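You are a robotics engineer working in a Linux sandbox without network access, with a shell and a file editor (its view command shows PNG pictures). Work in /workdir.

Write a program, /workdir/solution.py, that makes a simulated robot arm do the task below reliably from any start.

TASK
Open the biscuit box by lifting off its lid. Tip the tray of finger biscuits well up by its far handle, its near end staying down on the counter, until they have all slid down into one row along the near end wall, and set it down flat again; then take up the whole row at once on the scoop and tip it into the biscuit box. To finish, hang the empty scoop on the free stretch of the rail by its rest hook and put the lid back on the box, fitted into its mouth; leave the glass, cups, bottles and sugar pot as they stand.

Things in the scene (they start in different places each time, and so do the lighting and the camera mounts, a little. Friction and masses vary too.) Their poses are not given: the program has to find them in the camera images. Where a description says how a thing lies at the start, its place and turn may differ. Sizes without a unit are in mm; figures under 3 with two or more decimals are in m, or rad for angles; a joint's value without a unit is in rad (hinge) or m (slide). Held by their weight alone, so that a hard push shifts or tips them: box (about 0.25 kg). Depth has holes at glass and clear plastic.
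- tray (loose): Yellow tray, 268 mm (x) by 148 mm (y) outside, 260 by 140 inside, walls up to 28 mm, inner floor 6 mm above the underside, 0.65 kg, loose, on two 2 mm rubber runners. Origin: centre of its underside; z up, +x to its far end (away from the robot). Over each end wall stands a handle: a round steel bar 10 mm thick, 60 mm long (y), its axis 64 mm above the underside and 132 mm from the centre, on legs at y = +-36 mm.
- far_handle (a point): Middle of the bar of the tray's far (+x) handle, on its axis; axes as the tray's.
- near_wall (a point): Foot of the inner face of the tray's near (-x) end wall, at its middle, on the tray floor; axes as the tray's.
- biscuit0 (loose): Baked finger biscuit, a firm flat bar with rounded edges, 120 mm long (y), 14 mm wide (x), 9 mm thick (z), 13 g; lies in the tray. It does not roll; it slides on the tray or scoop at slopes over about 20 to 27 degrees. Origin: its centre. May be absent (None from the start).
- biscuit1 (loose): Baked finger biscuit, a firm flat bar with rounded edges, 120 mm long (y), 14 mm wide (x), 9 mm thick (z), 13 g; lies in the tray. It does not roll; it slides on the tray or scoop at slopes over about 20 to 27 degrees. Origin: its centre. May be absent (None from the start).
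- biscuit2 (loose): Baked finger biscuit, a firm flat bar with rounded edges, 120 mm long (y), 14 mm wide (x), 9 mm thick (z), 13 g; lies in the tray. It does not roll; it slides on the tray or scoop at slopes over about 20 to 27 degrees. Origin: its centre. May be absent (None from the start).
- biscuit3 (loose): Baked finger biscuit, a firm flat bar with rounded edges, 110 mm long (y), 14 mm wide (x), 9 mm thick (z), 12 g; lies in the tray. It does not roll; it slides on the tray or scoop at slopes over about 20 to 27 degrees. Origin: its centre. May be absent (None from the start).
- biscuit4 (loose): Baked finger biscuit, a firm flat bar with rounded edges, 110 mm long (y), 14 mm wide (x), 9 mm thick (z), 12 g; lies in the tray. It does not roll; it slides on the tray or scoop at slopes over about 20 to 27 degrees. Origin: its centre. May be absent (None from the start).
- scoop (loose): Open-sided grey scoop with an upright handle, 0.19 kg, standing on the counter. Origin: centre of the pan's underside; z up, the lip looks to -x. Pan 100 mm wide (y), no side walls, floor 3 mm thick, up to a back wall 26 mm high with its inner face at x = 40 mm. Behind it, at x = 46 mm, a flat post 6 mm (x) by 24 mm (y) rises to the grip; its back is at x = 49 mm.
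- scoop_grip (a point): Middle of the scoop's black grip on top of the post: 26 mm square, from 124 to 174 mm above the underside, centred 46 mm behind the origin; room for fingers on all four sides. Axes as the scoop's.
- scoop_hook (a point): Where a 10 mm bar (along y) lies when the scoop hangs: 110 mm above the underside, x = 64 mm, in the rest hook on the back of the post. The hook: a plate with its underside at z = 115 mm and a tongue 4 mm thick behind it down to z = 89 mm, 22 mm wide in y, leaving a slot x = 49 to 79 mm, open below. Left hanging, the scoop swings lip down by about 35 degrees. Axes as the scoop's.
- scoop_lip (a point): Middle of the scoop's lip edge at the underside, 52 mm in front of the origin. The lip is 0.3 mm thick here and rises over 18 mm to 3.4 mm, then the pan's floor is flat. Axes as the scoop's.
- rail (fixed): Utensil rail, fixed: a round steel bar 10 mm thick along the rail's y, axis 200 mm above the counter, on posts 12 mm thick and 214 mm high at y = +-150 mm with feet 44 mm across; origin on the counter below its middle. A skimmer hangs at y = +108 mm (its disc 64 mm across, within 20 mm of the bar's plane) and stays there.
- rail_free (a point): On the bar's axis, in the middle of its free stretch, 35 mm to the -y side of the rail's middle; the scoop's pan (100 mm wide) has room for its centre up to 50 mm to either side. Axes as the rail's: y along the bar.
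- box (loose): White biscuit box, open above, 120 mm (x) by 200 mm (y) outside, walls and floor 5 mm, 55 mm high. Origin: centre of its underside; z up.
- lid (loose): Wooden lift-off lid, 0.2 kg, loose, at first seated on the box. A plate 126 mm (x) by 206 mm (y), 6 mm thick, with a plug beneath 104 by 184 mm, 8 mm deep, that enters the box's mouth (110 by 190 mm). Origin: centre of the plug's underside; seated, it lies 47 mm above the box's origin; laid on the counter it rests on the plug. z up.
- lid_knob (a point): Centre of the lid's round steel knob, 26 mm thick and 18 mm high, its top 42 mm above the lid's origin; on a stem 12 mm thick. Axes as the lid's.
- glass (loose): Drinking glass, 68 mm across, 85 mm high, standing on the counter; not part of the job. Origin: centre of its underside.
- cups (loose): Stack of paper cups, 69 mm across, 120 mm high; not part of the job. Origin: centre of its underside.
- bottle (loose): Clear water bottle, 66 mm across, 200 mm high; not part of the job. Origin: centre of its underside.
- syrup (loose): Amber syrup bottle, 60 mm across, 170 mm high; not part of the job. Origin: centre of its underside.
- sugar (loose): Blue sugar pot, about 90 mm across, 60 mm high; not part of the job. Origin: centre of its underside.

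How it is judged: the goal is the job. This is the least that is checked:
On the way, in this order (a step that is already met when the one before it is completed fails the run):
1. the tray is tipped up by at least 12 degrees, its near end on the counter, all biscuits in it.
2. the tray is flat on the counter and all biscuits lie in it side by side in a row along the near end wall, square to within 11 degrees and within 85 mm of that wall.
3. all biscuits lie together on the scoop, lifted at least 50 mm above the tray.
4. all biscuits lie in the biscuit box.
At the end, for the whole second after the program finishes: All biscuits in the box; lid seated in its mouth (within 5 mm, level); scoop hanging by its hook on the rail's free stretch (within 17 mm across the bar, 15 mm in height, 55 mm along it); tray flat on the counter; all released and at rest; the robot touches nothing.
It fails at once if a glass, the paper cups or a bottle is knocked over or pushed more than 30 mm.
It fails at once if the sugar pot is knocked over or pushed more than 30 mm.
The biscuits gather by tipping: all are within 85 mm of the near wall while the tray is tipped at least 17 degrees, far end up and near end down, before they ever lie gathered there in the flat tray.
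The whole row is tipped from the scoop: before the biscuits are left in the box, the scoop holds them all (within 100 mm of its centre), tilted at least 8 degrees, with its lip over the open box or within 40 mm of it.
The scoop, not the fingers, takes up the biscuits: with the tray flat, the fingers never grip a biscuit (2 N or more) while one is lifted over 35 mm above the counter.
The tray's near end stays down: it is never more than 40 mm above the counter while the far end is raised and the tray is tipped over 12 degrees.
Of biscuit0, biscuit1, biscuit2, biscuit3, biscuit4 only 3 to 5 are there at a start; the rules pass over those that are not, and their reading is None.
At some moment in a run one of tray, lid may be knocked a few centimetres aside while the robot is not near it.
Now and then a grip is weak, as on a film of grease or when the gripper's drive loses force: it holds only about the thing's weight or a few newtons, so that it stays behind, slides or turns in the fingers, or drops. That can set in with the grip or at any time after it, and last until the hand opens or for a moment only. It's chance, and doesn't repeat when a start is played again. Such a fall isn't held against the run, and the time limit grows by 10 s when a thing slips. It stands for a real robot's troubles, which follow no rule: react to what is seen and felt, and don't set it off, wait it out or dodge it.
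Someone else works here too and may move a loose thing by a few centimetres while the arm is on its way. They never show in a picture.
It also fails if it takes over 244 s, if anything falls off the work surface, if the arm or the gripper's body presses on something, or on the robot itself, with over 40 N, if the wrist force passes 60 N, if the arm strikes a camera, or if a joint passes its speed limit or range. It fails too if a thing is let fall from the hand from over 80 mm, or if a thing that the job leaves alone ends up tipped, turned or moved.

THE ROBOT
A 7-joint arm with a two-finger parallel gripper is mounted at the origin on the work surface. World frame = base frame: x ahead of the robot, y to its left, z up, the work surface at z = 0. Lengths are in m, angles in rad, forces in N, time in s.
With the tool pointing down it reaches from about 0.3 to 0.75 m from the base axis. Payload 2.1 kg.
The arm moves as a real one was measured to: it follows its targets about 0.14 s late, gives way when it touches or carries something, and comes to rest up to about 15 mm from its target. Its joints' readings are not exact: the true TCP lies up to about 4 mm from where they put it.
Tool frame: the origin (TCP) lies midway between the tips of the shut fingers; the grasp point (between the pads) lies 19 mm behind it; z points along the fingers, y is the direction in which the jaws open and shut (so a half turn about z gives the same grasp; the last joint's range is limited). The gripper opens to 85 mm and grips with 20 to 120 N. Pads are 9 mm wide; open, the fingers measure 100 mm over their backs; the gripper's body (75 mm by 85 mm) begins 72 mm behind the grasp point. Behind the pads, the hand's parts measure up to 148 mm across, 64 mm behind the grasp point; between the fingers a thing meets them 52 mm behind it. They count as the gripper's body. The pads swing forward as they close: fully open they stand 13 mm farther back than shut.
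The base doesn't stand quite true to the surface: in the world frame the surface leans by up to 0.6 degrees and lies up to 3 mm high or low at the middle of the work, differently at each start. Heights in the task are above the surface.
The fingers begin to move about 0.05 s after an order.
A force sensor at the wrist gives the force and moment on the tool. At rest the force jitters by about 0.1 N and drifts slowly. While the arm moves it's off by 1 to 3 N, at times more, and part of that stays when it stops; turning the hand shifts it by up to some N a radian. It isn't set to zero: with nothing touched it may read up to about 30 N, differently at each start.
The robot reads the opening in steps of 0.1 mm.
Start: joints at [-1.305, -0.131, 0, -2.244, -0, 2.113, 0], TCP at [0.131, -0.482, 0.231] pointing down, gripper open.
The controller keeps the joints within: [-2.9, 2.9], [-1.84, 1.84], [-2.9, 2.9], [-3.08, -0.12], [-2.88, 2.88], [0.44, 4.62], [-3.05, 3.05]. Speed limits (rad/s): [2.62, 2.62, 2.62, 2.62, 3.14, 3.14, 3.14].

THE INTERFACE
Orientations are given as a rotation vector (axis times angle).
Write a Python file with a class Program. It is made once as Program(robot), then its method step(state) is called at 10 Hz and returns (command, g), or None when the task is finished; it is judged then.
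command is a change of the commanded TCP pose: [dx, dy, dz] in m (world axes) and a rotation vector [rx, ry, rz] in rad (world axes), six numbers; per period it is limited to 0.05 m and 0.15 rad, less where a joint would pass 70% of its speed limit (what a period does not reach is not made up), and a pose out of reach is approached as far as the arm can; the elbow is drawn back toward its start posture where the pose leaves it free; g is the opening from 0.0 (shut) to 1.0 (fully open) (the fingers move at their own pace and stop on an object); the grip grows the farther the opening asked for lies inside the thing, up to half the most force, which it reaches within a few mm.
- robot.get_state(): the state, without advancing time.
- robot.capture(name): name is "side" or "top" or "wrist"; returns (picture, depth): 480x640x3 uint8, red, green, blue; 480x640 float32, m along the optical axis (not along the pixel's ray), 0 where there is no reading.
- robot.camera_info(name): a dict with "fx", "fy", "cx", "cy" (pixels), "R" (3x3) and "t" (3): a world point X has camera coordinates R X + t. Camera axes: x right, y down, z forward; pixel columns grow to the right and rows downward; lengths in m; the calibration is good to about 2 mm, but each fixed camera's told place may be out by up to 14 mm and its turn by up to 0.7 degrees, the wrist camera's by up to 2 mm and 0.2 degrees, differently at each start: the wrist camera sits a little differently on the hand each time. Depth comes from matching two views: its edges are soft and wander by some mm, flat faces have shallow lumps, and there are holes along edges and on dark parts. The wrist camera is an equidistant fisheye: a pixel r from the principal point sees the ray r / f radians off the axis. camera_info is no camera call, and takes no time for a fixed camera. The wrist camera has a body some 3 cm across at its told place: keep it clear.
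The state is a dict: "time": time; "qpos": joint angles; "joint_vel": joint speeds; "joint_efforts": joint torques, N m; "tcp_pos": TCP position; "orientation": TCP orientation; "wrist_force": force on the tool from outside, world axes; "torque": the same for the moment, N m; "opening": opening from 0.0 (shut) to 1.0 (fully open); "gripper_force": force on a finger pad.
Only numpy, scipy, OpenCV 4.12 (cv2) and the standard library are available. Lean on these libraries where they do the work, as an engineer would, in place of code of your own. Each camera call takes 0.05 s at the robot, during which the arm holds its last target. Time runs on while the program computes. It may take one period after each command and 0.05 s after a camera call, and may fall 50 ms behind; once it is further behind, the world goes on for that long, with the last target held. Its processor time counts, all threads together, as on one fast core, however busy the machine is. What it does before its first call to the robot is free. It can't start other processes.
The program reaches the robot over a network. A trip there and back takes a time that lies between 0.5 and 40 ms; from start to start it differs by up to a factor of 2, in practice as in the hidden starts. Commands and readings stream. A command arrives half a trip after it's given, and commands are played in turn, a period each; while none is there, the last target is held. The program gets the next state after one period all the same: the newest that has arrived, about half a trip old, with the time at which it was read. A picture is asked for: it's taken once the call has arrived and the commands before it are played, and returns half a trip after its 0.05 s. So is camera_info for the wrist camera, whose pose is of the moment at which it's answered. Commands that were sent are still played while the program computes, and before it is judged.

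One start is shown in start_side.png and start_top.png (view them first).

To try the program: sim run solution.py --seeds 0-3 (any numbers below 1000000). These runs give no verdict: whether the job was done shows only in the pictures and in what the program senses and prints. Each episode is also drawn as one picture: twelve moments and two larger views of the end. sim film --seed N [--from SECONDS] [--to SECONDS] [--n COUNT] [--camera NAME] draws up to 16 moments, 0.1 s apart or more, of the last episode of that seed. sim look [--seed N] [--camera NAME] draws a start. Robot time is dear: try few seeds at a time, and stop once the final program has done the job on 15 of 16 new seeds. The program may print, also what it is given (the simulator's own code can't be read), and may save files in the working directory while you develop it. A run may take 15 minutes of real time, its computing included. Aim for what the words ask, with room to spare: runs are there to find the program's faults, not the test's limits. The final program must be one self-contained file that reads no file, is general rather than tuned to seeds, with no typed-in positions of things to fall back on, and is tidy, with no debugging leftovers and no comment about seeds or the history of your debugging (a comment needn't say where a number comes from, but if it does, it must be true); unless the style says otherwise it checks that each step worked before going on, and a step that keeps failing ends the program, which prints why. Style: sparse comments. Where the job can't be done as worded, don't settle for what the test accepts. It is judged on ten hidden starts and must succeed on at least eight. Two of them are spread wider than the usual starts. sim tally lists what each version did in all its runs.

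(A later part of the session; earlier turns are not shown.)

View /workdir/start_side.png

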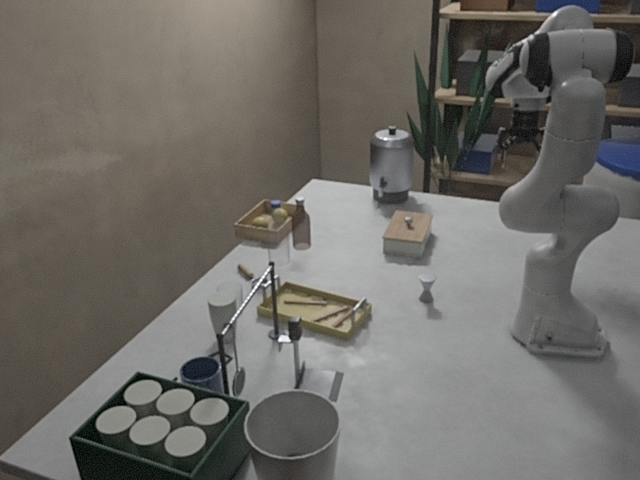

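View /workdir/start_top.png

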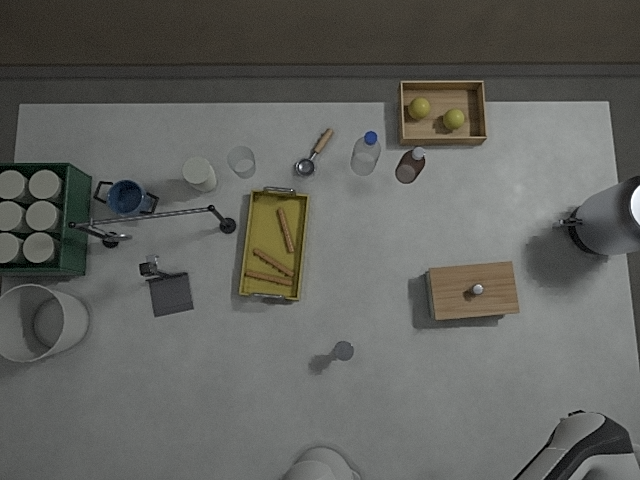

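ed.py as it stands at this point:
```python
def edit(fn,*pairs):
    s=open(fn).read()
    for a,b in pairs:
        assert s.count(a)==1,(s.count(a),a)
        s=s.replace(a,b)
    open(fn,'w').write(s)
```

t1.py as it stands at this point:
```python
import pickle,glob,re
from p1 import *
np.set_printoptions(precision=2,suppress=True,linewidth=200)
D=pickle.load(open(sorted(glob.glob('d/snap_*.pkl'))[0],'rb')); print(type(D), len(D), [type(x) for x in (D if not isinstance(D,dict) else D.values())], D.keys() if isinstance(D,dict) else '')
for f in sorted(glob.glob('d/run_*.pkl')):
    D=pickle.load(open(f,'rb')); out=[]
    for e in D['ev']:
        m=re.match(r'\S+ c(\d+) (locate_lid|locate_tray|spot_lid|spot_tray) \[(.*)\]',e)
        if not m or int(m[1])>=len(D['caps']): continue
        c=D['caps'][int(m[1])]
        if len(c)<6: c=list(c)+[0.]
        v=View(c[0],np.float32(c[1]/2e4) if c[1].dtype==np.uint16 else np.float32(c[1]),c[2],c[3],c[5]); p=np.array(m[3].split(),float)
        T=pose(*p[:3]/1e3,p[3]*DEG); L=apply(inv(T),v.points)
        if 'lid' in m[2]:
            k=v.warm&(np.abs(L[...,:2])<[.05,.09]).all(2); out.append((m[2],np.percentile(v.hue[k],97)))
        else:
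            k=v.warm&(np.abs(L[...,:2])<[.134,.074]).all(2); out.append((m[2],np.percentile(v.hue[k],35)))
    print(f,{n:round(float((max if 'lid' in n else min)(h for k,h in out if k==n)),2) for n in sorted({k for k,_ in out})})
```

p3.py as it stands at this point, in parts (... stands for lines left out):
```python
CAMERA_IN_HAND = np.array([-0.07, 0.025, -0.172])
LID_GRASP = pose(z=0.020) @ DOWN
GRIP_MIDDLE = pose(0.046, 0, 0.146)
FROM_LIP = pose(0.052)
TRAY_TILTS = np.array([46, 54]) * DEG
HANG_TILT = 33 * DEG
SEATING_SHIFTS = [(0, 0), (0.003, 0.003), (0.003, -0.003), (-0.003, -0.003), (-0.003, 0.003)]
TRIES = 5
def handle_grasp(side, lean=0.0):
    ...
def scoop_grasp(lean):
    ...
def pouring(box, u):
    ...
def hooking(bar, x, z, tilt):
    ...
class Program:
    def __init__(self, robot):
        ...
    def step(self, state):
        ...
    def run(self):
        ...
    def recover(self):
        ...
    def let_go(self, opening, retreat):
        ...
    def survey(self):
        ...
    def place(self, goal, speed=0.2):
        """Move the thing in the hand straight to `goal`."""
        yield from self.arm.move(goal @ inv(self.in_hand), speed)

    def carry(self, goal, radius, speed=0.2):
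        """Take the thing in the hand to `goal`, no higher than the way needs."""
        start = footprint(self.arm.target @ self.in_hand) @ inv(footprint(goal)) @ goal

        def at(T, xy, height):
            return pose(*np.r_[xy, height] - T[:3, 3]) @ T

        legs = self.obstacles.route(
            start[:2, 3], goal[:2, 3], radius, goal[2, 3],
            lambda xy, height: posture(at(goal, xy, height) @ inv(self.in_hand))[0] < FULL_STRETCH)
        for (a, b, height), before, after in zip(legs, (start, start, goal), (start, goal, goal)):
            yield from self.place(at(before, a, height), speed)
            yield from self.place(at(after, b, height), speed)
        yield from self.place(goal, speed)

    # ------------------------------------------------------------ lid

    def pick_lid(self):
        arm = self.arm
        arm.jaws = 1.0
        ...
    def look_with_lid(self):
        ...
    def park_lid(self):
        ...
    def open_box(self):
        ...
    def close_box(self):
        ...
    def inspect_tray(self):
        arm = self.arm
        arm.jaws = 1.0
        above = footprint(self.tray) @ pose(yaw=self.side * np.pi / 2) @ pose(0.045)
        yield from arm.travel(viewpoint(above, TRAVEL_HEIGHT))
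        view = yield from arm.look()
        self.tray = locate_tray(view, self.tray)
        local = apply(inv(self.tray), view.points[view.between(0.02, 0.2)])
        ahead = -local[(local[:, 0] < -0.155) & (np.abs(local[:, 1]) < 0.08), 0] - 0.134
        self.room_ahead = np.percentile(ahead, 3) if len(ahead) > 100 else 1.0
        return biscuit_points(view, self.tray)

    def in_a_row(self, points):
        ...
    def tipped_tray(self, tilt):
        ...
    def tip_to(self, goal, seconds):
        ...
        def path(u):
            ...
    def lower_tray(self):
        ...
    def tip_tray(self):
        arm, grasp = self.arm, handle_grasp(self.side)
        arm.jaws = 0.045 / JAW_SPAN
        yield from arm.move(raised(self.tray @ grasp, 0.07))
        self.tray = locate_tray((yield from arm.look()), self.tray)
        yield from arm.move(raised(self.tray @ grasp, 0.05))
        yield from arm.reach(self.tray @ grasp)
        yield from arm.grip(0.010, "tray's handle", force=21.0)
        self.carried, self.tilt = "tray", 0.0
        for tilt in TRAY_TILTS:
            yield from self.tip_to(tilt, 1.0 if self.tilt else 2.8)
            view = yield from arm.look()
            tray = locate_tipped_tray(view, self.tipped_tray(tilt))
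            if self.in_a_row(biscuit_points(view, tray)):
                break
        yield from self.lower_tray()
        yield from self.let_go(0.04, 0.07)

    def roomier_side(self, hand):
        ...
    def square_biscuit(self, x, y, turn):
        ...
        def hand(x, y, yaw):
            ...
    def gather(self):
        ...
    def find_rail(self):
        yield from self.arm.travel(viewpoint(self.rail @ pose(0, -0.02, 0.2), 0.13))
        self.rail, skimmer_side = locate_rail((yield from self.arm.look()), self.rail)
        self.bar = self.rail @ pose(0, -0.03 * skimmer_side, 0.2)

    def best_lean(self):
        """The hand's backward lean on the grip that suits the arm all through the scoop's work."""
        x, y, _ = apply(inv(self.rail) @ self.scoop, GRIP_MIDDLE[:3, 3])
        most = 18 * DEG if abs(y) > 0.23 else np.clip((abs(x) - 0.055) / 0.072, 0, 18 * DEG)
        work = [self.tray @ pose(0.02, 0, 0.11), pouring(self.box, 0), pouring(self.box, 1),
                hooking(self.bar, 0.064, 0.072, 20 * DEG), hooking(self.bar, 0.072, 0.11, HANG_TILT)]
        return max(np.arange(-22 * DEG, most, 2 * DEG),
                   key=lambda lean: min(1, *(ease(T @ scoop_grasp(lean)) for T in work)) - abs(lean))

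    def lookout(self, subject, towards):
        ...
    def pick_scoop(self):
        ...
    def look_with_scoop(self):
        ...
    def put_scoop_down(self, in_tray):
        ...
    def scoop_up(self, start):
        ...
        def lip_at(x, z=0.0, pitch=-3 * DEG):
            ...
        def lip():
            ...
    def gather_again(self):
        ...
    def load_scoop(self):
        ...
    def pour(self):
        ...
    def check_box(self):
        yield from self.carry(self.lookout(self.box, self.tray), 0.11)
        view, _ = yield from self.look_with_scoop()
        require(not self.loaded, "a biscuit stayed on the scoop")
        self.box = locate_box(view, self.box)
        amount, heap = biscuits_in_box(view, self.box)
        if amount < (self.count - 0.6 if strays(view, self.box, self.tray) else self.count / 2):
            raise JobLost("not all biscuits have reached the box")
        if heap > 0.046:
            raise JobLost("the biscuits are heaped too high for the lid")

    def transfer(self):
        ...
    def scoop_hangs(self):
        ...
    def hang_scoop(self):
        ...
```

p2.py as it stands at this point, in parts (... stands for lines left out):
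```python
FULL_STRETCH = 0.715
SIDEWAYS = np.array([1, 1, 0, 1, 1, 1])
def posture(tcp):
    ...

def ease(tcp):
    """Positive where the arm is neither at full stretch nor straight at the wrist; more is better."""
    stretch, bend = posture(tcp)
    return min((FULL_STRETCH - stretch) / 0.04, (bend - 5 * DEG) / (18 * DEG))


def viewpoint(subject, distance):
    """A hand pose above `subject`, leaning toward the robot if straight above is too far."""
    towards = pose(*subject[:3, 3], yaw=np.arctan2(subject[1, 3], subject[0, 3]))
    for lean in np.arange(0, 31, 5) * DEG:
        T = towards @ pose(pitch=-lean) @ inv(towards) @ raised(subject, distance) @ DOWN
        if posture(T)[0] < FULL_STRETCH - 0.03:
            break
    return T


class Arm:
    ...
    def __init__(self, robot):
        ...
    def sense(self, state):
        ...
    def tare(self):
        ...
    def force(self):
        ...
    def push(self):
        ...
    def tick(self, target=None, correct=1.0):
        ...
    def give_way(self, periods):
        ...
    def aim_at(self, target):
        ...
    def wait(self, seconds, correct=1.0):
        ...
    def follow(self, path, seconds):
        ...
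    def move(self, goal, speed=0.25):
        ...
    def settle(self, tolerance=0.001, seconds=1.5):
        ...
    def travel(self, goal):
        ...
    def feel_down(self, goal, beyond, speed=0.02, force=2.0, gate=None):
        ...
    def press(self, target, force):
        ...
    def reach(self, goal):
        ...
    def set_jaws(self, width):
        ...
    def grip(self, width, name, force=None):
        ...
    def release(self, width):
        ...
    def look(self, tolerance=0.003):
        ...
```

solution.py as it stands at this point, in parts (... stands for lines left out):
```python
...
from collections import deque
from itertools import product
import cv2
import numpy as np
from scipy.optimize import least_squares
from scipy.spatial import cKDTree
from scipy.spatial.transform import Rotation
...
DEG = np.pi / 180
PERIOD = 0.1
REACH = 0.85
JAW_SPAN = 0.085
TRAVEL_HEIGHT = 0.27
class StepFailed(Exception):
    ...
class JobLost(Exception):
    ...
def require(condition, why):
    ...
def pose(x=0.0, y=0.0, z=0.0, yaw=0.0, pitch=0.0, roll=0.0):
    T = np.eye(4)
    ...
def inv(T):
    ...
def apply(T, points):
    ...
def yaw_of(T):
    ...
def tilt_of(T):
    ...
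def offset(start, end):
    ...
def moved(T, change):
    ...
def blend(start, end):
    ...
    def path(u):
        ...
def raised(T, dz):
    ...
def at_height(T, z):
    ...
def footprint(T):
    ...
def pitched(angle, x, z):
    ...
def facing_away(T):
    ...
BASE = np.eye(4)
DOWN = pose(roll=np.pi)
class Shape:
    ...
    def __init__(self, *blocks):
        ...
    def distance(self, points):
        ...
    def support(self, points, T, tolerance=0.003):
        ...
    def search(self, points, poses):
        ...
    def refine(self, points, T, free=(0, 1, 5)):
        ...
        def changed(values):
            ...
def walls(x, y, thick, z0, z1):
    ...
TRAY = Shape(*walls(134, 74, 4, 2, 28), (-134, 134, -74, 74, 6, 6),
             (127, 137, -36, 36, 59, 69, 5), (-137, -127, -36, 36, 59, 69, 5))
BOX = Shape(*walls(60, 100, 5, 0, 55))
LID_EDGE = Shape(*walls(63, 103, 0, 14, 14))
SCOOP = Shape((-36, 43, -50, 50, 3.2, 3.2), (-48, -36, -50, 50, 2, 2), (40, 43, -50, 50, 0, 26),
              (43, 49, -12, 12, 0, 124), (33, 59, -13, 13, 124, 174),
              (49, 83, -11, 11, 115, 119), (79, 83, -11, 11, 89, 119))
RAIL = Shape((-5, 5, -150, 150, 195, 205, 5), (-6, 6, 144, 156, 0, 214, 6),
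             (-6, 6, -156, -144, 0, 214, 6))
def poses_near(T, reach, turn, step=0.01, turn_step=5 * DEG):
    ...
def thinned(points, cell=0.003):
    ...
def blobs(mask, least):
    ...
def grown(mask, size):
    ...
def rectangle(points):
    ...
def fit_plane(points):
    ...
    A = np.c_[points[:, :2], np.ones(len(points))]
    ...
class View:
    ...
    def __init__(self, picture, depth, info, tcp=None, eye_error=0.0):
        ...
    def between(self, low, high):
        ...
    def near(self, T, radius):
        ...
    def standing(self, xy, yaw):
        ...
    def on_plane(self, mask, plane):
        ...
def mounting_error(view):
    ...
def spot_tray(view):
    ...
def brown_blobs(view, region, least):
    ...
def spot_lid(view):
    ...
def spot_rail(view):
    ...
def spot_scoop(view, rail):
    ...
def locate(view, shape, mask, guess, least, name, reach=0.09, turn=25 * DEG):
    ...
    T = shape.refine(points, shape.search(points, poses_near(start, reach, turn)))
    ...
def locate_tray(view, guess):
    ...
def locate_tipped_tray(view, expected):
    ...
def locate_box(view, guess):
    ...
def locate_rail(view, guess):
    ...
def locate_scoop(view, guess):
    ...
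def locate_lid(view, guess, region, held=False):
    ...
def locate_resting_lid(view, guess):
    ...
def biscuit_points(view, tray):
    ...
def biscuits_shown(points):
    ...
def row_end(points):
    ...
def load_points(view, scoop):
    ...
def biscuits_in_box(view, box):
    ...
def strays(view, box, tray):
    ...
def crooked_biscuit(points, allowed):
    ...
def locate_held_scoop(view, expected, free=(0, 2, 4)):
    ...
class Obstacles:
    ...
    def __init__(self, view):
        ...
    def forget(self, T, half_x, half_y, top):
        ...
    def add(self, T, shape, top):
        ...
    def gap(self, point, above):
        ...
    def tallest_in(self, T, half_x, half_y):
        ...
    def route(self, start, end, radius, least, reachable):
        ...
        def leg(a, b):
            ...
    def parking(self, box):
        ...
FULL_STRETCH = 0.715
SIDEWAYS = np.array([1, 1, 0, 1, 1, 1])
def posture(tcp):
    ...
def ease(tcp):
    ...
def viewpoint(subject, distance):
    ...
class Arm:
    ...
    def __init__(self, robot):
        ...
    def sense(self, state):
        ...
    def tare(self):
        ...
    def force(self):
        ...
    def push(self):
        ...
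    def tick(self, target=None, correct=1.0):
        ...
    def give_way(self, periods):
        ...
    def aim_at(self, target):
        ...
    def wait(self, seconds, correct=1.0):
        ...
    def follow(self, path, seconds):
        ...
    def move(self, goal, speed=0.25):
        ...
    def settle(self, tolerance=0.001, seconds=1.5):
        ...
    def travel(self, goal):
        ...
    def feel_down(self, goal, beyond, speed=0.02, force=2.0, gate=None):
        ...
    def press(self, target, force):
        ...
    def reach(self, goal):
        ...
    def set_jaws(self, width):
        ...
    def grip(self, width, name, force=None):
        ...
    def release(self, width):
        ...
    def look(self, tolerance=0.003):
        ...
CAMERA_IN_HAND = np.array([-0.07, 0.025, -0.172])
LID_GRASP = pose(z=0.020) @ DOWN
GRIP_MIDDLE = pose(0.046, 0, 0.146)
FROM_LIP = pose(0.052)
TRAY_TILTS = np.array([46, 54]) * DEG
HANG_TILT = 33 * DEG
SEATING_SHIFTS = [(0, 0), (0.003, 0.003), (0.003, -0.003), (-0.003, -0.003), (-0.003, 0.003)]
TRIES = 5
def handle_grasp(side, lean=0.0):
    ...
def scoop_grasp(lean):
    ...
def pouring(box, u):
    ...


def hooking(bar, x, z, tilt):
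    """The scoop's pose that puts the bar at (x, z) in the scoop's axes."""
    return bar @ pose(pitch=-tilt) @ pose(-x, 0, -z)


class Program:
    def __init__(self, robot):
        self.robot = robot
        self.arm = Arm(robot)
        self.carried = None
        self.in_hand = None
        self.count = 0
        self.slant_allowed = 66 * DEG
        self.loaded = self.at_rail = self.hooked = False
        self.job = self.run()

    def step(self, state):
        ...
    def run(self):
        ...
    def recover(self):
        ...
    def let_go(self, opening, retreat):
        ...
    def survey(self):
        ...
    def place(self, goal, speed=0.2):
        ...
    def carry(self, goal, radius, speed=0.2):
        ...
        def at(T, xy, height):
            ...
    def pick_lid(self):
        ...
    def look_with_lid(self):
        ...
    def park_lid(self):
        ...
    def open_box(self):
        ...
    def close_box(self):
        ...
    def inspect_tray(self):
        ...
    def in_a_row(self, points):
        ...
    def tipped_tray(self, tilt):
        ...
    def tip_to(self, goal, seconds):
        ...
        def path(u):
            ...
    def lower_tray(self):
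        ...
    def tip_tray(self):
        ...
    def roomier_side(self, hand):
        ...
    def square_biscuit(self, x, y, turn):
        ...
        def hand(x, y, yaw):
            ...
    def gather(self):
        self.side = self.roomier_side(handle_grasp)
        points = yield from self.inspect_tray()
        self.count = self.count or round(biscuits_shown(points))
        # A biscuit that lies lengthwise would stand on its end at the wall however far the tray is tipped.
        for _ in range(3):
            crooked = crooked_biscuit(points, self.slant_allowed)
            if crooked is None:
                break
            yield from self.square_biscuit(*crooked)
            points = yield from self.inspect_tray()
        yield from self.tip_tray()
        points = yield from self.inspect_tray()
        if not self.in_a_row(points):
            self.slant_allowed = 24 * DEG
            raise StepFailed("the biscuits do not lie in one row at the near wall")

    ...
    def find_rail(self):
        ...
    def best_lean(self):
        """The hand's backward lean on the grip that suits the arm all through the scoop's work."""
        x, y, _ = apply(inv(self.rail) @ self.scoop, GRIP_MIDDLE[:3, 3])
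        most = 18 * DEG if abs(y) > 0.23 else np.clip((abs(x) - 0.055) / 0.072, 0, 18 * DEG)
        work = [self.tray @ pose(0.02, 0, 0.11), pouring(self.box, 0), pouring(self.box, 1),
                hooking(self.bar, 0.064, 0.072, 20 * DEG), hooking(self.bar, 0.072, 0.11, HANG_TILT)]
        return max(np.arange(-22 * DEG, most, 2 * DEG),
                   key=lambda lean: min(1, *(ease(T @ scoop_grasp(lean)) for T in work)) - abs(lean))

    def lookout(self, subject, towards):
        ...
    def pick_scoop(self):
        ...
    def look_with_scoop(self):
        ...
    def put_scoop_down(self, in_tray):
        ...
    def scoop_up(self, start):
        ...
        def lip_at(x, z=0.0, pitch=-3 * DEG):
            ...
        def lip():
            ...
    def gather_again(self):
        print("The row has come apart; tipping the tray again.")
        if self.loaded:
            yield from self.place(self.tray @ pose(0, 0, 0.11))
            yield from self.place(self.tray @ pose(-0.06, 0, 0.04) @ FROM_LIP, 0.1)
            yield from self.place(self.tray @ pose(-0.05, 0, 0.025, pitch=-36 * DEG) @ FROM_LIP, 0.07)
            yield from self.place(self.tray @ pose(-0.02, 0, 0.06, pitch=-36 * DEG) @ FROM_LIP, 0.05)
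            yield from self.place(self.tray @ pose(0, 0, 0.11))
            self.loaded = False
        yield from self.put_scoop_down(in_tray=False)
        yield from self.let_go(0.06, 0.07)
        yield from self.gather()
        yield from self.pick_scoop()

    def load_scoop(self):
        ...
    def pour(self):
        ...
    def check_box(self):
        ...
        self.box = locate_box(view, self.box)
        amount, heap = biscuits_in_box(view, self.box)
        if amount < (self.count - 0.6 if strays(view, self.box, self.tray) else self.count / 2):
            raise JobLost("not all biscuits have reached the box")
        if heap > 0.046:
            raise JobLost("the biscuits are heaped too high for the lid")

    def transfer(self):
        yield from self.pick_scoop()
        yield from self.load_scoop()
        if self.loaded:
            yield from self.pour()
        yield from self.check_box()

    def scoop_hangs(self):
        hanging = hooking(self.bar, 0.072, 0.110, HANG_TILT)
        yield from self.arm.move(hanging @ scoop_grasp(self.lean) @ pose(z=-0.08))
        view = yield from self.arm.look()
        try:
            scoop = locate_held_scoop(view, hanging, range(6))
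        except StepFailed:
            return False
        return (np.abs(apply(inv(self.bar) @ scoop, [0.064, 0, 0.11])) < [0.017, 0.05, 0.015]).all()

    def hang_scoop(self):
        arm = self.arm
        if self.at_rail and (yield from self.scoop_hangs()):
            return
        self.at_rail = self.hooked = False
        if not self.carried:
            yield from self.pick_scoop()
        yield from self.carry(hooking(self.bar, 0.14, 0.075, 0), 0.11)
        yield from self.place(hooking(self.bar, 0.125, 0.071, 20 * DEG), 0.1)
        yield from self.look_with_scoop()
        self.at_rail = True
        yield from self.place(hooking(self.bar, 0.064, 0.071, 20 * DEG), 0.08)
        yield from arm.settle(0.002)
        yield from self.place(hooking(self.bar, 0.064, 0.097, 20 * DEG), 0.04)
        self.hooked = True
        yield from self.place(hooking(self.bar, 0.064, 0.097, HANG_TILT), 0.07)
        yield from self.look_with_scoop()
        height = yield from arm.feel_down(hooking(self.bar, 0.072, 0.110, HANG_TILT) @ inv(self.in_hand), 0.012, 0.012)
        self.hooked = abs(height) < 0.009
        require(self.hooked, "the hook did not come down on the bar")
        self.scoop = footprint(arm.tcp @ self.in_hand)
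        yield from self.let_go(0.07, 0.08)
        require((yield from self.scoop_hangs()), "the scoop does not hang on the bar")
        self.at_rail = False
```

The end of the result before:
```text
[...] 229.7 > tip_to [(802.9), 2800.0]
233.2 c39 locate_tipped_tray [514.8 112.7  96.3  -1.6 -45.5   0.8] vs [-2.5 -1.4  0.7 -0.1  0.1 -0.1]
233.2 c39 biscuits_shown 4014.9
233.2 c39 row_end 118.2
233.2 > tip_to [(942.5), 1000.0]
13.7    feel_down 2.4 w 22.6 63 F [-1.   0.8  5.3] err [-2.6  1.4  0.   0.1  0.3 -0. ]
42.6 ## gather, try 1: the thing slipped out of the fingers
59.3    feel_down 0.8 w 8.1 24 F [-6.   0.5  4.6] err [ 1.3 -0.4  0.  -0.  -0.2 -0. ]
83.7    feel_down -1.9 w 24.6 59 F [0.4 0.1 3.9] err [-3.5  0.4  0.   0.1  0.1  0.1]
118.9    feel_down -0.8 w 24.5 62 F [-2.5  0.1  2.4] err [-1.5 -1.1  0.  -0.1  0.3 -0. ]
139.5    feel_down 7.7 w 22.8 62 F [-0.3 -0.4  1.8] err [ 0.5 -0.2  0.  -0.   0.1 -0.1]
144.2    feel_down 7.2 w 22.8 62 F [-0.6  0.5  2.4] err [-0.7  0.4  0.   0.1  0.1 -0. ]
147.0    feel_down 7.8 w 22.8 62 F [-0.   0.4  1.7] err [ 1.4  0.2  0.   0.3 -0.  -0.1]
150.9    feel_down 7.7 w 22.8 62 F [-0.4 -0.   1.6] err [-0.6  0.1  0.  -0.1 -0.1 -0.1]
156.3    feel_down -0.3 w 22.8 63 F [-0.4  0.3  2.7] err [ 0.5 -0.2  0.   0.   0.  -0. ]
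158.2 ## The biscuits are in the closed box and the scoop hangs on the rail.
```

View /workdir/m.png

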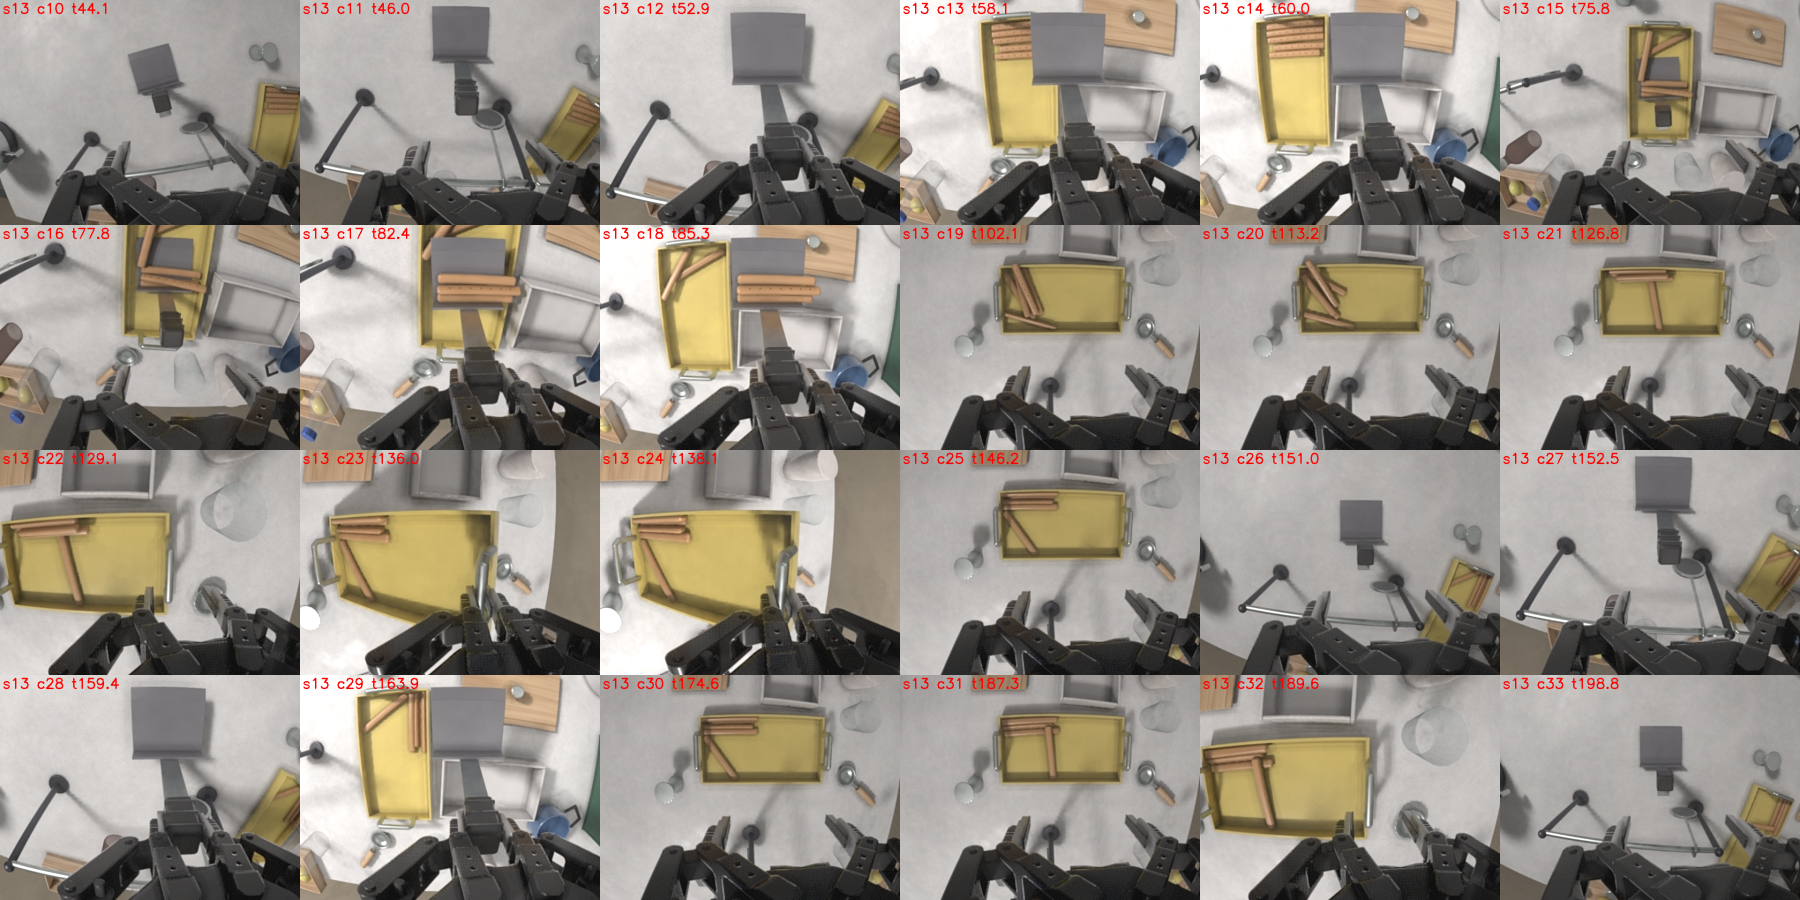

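```bash
cd /workdir && python3 - <<'E'
from ed import edit
edit('p3.py',
('self.loaded = self.at_rail = self.hooked = False','self.gathered = self.loaded = self.at_rail = self.hooked = False'),
('''        if not self.in_a_row(points):
            self.slant_allowed = 24 * DEG
''','''        self.gathered = self.in_a_row(points)
        if not self.gathered:
            self.slant_allowed = 24 * DEG
'''),
('''        print("The row has come apart; tipping the tray again.")
''','''        print("The row has come apart; tipping the tray again.")
        self.gathered = False
'''),
('''    def transfer(self):
''','''    def transfer(self):
        if not self.gathered and not self.loaded:
            yield from self.gather()
'''),
('''        height = yield from arm.feel_down(hooking(self.bar, 0.072, 0.110, HANG_TILT) @ inv(self.in_hand), 0.012, 0.012)
''','''        height = yield from arm.feel_down(hanging(self.bar) @ inv(self.in_hand), 0.012, 0.012)
'''),
('''        hanging = hooking(self.bar, 0.072, 0.110, HANG_TILT)
        yield from self.arm.move(hanging @ scoop_grasp''','''        yield from self.arm.move(hanging(self.bar) @ scoop_grasp'''),
('locate_held_scoop(view, hanging, range(6))','locate_held_scoop(view, hanging(self.bar), range(6))'),
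('hooking(self.bar, 0.072, 0.11, HANG_TILT)]','hanging(self.bar)]'),
('''class Program:''','''def hanging(bar):
    return hooking(bar, 0.072, 0.110, HANG_TILT)


class Program:'''))
E
cat p1.py p2.py p3.py > solution.py; awk 'length>112{print FILENAME":"FNR": "length}' solution.py; python3 -m pyflakes solution.py 2>&1 | head; python3 - <<'E'
import ast,re
s=open('/workdir/solution.py').read(); t=ast.parse(s)
names=[n.name for n in ast.walk(t) if isinstance(n,(ast.FunctionDef,ast.ClassDef))]+[x.id for n in t.body if isinstance(n,ast.Assign) for x in n.targets]+[n.attr for n in ast.walk(t) if isinstance(n,ast.Attribute) and isinstance(n.ctx,ast.Store)]
print([n for n in set(names) if len(re.findall(r'\b'+n+r'\b',s))<2])
for f in ast.walk(t):
    if isinstance(f,ast.FunctionDef):
        used={n.id for n in ast.walk(f) if isinstance(n,ast.Name) and isinstance(n.ctx,ast.Load)}
        st={n.id for n in ast.walk(f) if isinstance(n,ast.Name) and isinstance(n.ctx,ast.Store)}|{a.arg for a in f.args.args}
        if st-used-{'_','self'}: print(f.name,st-used)
E
cat > fin.sh <<'E'
#!/bin/bash
cd /workdir; printf '%s\n' "$@" | xargs -P 4 -I{} bash -c 'sim run solution.py --seeds {} > d/fin_{}.txt 2>&1'
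for s in "$@"; do cat d/fin_$s.txt; done
E
chmod +x fin.sh; ./fin.sh 100 101 102 103
```

```text
['Program']
seed 100: ran (117.32 s, 3.67 s of it while the program computed)
  peaks (forces smoothed over 0.04 s; joint_speed as a share of its limit): {'wrist_N': 10.45, 'joint_speed': 0.51}; upsets: ['lid knocked at 16.2 s']
  printed:
    The biscuits are in the closed box and the scoop hangs on the rail.
seed 100 drawn, picture: /workdir/pics/film_77_100.png
1 run
seed 101: ran (142.97 s, 4.51 s of it while the program computed)
  peaks (forces smoothed over 0.04 s; joint_speed as a share of its limit): {'wrist_N': 6.86, 'joint_speed': 0.54}; upsets: ['tray knocked at 34.7 s']
  printed:
    transfer, try 1: it is out of the arm's reach
    The biscuits are in the closed box and the scoop hangs on the rail.
seed 101 drawn, picture: /workdir/pics/film_78_101.png
1 run
seed 102: ran (120.67 s, 3.8 s of it while the program computed)
  peaks (forces smoothed over 0.04 s; joint_speed as a share of its limit): {'wrist_N': 8.52, 'joint_speed': 0.5}; upsets: ['lid knocked at 19.5 s']
  printed:
    The biscuits are in the closed box and the scoop hangs on the rail.
seed 102 drawn, picture: /workdir/pics/film_75_102.png
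1 run
seed 103: ran (119.72 s, 3.86 s of it while the program computed)
  peaks (forces smoothed over 0.04 s; joint_speed as a share of its limit): {'wrist_N': 7.7, 'joint_speed': 0.59}; upsets: ['lid knocked at 20.3 s']
  printed:
    The biscuits are in the closed box and the scoop hangs on the rail.
seed 103 drawn, picture: /workdir/pics/film_76_103.png
1 run
```

View /workdir/pics/film_78_101.png

View /workdir/pics/film_77_100.png

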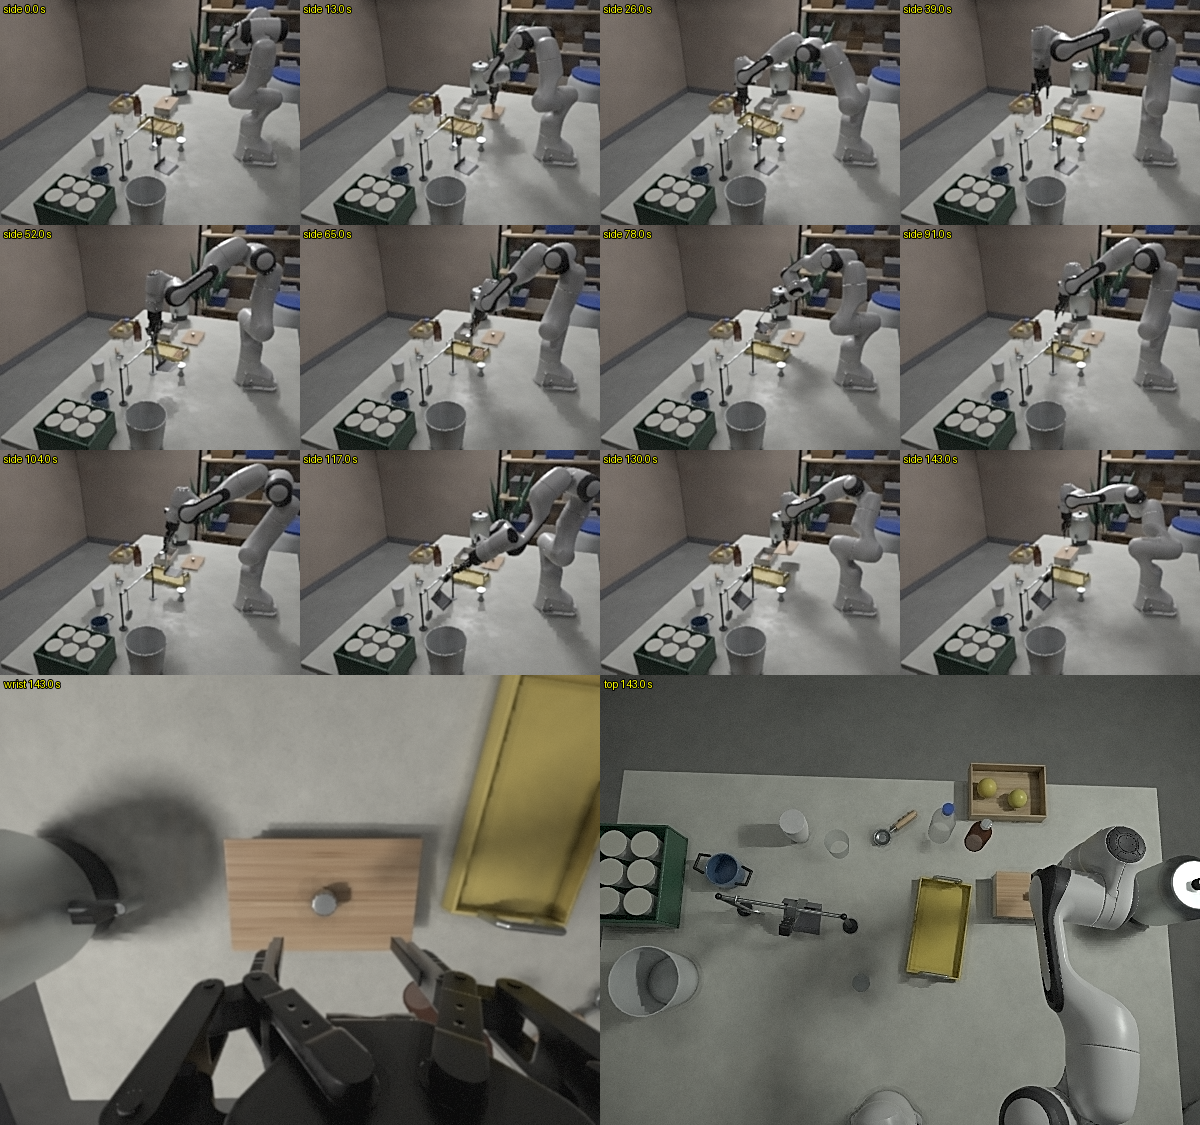

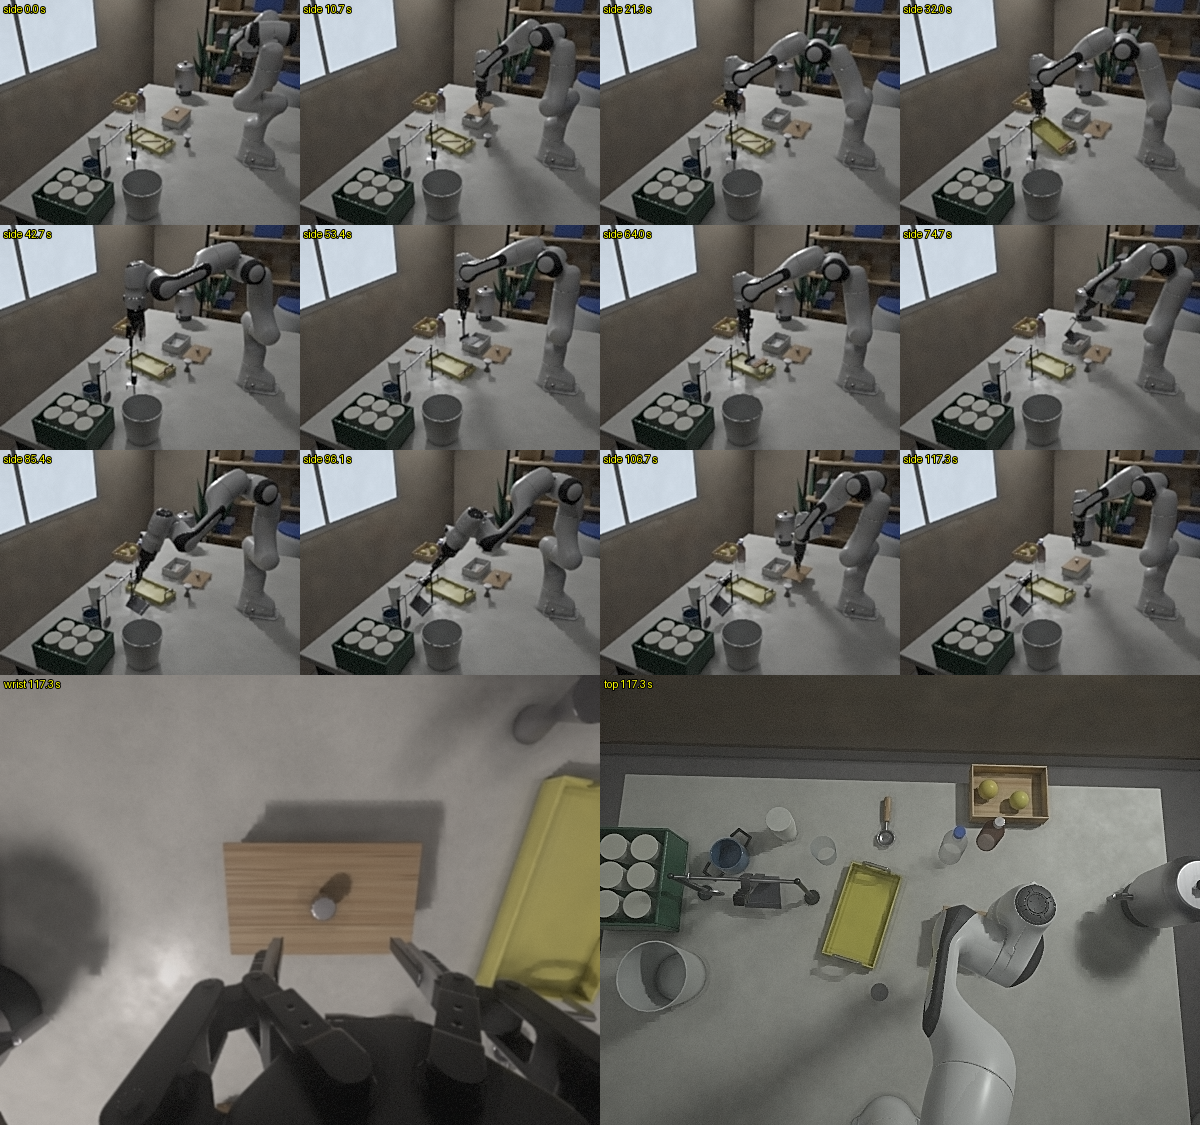

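```bash
cd /workdir && cat > dry.py <<'E'
import pickle,glob,sys,traceback,collections
import numpy as np
src=open('p1.py').read()+open('p2.py').read()+open('p3.py').read()
G={}; exec(compile(src,'sol','exec'),G); globals().update(G); lines=src.split('\n')
np.set_printoptions(precision=2,suppress=True,linewidth=200)
import os
if not os.path.exists('d/lay.npy'):
    L=[]
    for f in sorted(glob.glob('d/snap_*.pkl')):
        v=View(*pickle.load(open(f,'rb'))[0][:3]); r=spot_rail(v)
        L.append([[T[0,3],T[1,3],yaw_of(T)] for T in (spot_tray(v),spot_lid(v),r,spot_scoop(v,r))])
    np.save('d/lay.npy',L)
L=np.load('d/lay.npy'); L[:,:,1:]*=np.sign(L[:,1,1])[:,None,None]
print(L.min(0),L.max(0),sep='\n')
class Ob:
    def route(s,a,b,r,least,ok): return [(a,a,least),(a,b,least),(b,b,least)]
    def tallest_in(s,*a): return 0.
    def gap(s,*a): return 1.
class R:
    def get_state(s): return dict(tcp_pos=[.131,-.482,.231],orientation=[np.pi,0,0],opening=1,wrist_force=[0,0,0],gripper_force=0,joint_vel=[0]*7)
bad=collections.Counter(); worst={}
def chk(T):
    st=posture(T)[0]
    if st>FULL_STRETCH:
        fr=[f for f in traceback.extract_stack() if f.filename=='sol' and f.name not in('place','move','carry','travel')]
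        cur.add((fr[-1].name,lines[fr[-1].lineno-1].strip()[:90])); ex.append(st-FULL_STRETCH)
def mv(s,g,speed=0):
    chk(g); s.target=s.tcp=g; yield
def fol(s,p,t):
    for u in (0,.5,1): chk(p(u))
    s.target=s.tcp=p(1); yield
def nop(s,*a,**k):
    yield
    return 0.
Arm.move=Arm.reach=mv; Arm.follow=fol
for n in 'settle wait grip release give_way look set_jaws press'.split(): setattr(Arm,n,nop)
def fd(s,g,*a,**k):
    yield from mv(s,g); return 0.
Arm.feel_down=fd
def lws(s):
    yield
    return None,0
Program.look_with_scoop=lws; Program.look_with_lid=nop
for n in 'locate_box locate_tray locate_scoop locate_resting_lid'.split(): G[n]=lambda v,g:g
G['biscuits_in_box']=lambda *a:(5,0); G['strays']=lambda *a:0; G['locate_held_scoop']=lambda v,e,f:e
G['locate_rail']=lambda v,g:(g,1); G['locate_tipped_tray']=lambda v,e:e; G['biscuit_points']=lambda *a:0; Program.in_a_row=lambda *a:False
rng=np.random.default_rng(0); k=float(sys.argv[1]); lo,hi=L.min(0),L.max(0); nb=0
for i in range(200):
    P=(lo+hi)/2+k*(hi-lo)/2*rng.uniform(-1,1,lo.shape); m=rng.choice([-1,1]); P[:,1:]*=m
    p=Program(R()); p.tray,p.box,p.rail,p.scoop=[pose(x,y,0,a) for x,y,a in P]; p.lid=raised(p.box,.047); p.obstacles=Ob(); p.scoop_home=None
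    p.parking=pose(.35,.3*m); p.side=1; p.room_ahead=1; cur=set(); ex=[]
    def go():
        yield from p.pick_lid(); yield from p.park_lid(); yield from p.tip_tray(); yield from p.find_rail(); yield from p.pick_scoop()
        yield from p.carry(p.lookout(p.tray,p.box),.11); yield from p.scoop_up(-.03); p.loaded=False
        yield from p.pour(); yield from p.check_box(); yield from p.hang_scoop()
        p.lid=raised(p.box,0)
        try: yield from p.close_box()
        except AttributeError: pass
    for _ in go(): pass
    for c in cur: bad[c]+=1
    nb+=bool(cur)
    if cur and len(sys.argv)>2: print(P[1],np.hypot(*P[1,:2]).round(3),round(p.lean/DEG),round(max(ex),3),[c[0] for c in cur])
print(nb,'of 200'); [print(n,c) for c,n in bad.most_common()]
E
python3 dry.py 1.0 v; python3 dry.py 1.4 | tail -n +9
```

```text
[[ 0.54 -0.13 -0.54]
 [ 0.39  0.25 -0.17]
 [ 0.49 -0.43 -0.21]
 [ 0.34 -0.45 -0.  ]]
[[ 0.61  0.11  0.52]
 [ 0.64  0.44  0.2 ]
 [ 0.63 -0.23  0.16]
 [ 0.48 -0.2   0.  ]]
[ 0.6   0.35 -0.05] 0.7 -14 0.003 ['check_box']
[0.63 0.34 0.11] 0.711 -18 0.001 ['check_box']
[0.62 0.39 0.15] 0.734 -22 0.004 ['check_box']
[0.63 0.4  0.01] 0.748 -22 0.014 ['check_box']
[ 0.63 -0.44 -0.02] 0.77 -22 0.035 ['close_box', 'check_box']
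[ 0.58 -0.38 -0.17] 0.693 -14 0.002 ['check_box']
[0.58 0.42 0.07] 0.719 -18 0.004 ['check_box']
[0.62 0.43 0.13] 0.753 -22 0.02 ['check_box']
[ 0.62 -0.33 -0.14] 0.697 -14 0.008 ['check_box']
[ 0.47 -0.36  0.16] 0.593 10 0.027 ['scoop_up', 'scoop_up', 'pour']
[0.6  0.43 0.07] 0.743 -22 0.01 ['check_box']
[ 0.62  0.31 -0.05] 0.695 -14 0.0 ['check_box']
[0.6  0.4  0.01] 0.726 -20 0.001 ['check_box']
[ 0.56 -0.29 -0.08] 0.629 0 0.001 ['scoop_up']
[ 0.64  0.38 -0.06] 0.738 -22 0.004 ['check_box']
[0.54 0.43 0.18] 0.696 -14 0.002 ['check_box']
[ 0.6  -0.38  0.04] 0.712 -16 0.005 ['check_box']
[ 0.64 -0.36  0.13] 0.729 -20 0.002 ['check_box']
[ 0.62  0.34 -0.02] 0.707 -16 0.003 ['check_box']
19 of 200
17 ('check_box', 'yield from self.carry(self.lookout(self.box, self.tray), 0.11)')
2 ('scoop_up', 'yield from arm.move(lip_at(x + 0.04, 0.135, 6 * DEG), 0.12)')
1 ('close_box', 'yield from self.carry(raised(lookout, height), 0.135)')
1 ('scoop_up', 'yield from arm.move(lip_at(x + 0.03, z + 0.03, 8 * DEG), 0.05)')
1 ('pour', 'yield from self.carry(self.lookout(self.box, self.tray), 0.11, 0.15)')
Traceback (most recent call last):
  File "/workdir/dry.py", line 59, in <module>
    for _ in go(): pass
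             ~~^^
  File "/workdir/dry.py", line 54, in go
    yield from p.carry(p.lookout(p.tray,p.box),.11); yield from p.scoop_up(-.03); p.loaded=False
    ^^^^^^^^^^^^^^^^^^^^^^^^^^^^^^^^^^^^^^^^^^^^^^^
  File "sol", line 911, in carry
  File "sol", line 897, in place
  File "/workdir/dry.py", line 28, in mv
    chk(g); s.target=s.tcp=g; yield
    ~~~^^^
  File "/workdir/dry.py", line 26, in chk
    cur.add((fr[-1].name,lines[fr[-1].lineno-1].strip()[:90])); ex.append(st-FULL_STRETCH)
             ~~^^^^
IndexError: list index out of range
```

```bash
cd /workdir && python3 - <<'E'
from ed import edit
edit('p2.py',('''def viewpoint(''','''def within_reach(tcp):
    """The hand pose, drawn toward the robot by up to 5 cm if it lies too far out."""
    inward = pose(*-0.005 * tcp[:2, 3] / np.linalg.norm(tcp[:2, 3]))
    for _ in range(10):
        if posture(tcp)[0] > FULL_STRETCH - 0.004:
            tcp = inward @ tcp
    return tcp


def viewpoint('''))
edit('p3.py',
('''        def at(T, xy, height):
            return pose(*np.r_[xy, height] - T[:3, 3]) @ T

        legs = self.obstacles.route(
            start[:2, 3], goal[:2, 3], radius, goal[2, 3],
            lambda xy, height: posture(at(goal, xy, height) @ inv(self.in_hand))[0] < FULL_STRETCH)
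        for (a, b, height), before, after in zip(legs, (start, start, goal), (start, goal, goal)):
            yield from self.place(at(before, a, height), speed)
            yield from self.place(at(after, b, height), speed)
        yield from self.place(goal, speed)
''','''        def hand(T, xy, height):
            return within_reach(pose(*np.r_[xy, height] - T[:3, 3]) @ T @ inv(self.in_hand))

        legs = self.obstacles.route(start[:2, 3], goal[:2, 3], radius, goal[2, 3],
                                    lambda xy, height: posture(hand(goal, xy, height))[0] < FULL_STRETCH)
        for (a, b, height), before, after in zip(legs, (start, start, goal), (start, goal, goal)):
            yield from self.arm.move(hand(before, a, height), speed)
            yield from self.arm.move(hand(after, b, height), speed)
        yield from self.arm.move(within_reach(goal @ inv(self.in_hand)), speed)
'''),
('work = [self.tray @ pose(0.02, 0, 0.11), pouring','work = [self.tray @ pose(-0.03, 0, 0.13, pitch=8 * DEG), pouring'))
E
sed -i "s/cur.add((fr\[-1\].name,lines\[fr\[-1\].lineno-1\].strip()\[:90\]))/cur.add((fr[-1].name,lines[fr[-1].lineno-1].strip()[:90]) if fr else ('top',''))/" dry.py
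python3 dry.py 1.0 v| tail -n +9; python3 dry.py 1.4 v | tail -n +9
```

```text
[ 0.47 -0.36  0.16] 0.593 10 0.027 ['scoop_up', 'scoop_up']
[ 0.56 -0.29 -0.08] 0.629 0 0.001 ['scoop_up']
2 of 200
2 ('scoop_up', 'yield from arm.move(lip_at(x + 0.04, 0.135, 6 * DEG), 0.12)')
1 ('scoop_up', 'yield from arm.move(lip_at(x + 0.03, z + 0.03, 8 * DEG), 0.05)')
[ 0.45  0.37 -0.06] 0.583 6 0.03 ['scoop_up', 'scoop_up']
[0.66 0.41 0.21] 0.781 -22 0.008 ['pour', 'pour', 'check_box', 'pour']
[0.68 0.43 0.01] 0.8 -22 0.025 ['let_go', 'pick_lid', 'close_box', 'pick_lid', 'check_box', 'pour', 'close_box', 'pour', 'pour', 'close_box']
[ 0.68 -0.47 -0.02] 0.831 -22 0.055 ['let_go', 'pick_lid', 'close_box', 'close_box', 'pick_lid', 'close_box', 'check_box', 'pour', 'close_box', 'pour', 'pick_lid', 'pick_lid', 'pour', 'close_box']
[ 0.46 -0.3  -0.25] 0.553 14 0.013 ['scoop_up']
[ 0.58  0.25 -0.08] 0.632 0 0.005 ['scoop_up']
[ 0.66  0.41 -0.1 ] 0.778 -22 0.003 ['pour', 'pour', 'pour']
[0.66 0.47 0.18] 0.806 -22 0.032 ['let_go', 'pick_lid', 'close_box', 'close_box', 'pick_lid', 'close_box', 'check_box', 'pour', 'close_box', 'pour', 'pick_lid', 'pick_lid', 'pour', 'close_box']
[ 0.37  0.33 -0.09] 0.495 10 0.009 ['scoop_up']
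[ 0.46 -0.36  0.23] 0.584 10 0.035 ['scoop_up', 'scoop_up']
[0.64 0.47 0.1 ] 0.793 -22 0.018 ['let_go', 'check_box', 'pour', 'pour', 'pour']
[ 0.58 -0.27 -0.1 ] 0.636 -2 0.009 ['find_rail', 'scoop_up']
[ 0.68  0.39 -0.1 ] 0.787 -22 0.011 ['pour', 'pour', 'check_box', 'pour']
[ 0.63 -0.47  0.17] 0.786 -22 0.009 ['pour', 'pour', 'pour']
[ 0.65  0.43 -0.17] 0.78 -22 0.004 ['pour', 'pour', 'pour']
15 of 200
9 ('pour', 'yield from arm.follow(lambda u: pouring(self.box, u) @ inv(self.in_hand), 3.5)')
9 ('pour', 'yield from self.place(pouring(self.box, 0))')
9 ('pour', 'yield from self.place(raised(pouring(self.box, 0), 0.012), 0.12)')
6 ('scoop_up', 'yield from arm.move(lip_at(x + 0.04, 0.135, 6 * DEG), 0.12)')
6 ('check_box', 'yield from self.carry(self.lookout(self.box, self.tray), 0.11)')
4 ('let_go', 'yield from self.arm.move(self.arm.target @ pose(z=-retreat), 0.15)')
3 ('pick_lid', 'yield from arm.move(raised(self.lid @ LID_GRASP, 0.07))')
3 ('close_box', 'yield from arm.move(at_height(goal, max(arm.target[2, 3], goal[2, 3] + 0.024)), 0.06)')
3 ('pick_lid', 'yield from arm.move(raised(self.lid @ LID_GRASP, 0.05))')
3 ('close_box', 'yield from self.place(raised(seat, 0.04))')
3 ('close_box', 'yield from self.place(at_height(seat, height), 0.1)')
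2 ('scoop_up', 'yield from arm.move(lip_at(x + 0.03, z + 0.03, 8 * DEG), 0.05)')
2 ('close_box', 'if (yield from arm.feel_down(goal, 0.008, 0.015, gate=0.008)) < 0.004:')
2 ('close_box', 'yield from self.carry(raised(lookout, height), 0.135)')
2 ('pick_lid', 'yield from arm.reach(self.lid @ LID_GRASP)')
2 ('pick_lid', 'yield from arm.move(raised(arm.target, 0.03), 0.06)')
1 ('find_rail', 'yield from self.arm.travel(viewpoint(self.rail @ pose(0, -0.02, 0.2), 0.13))')
```

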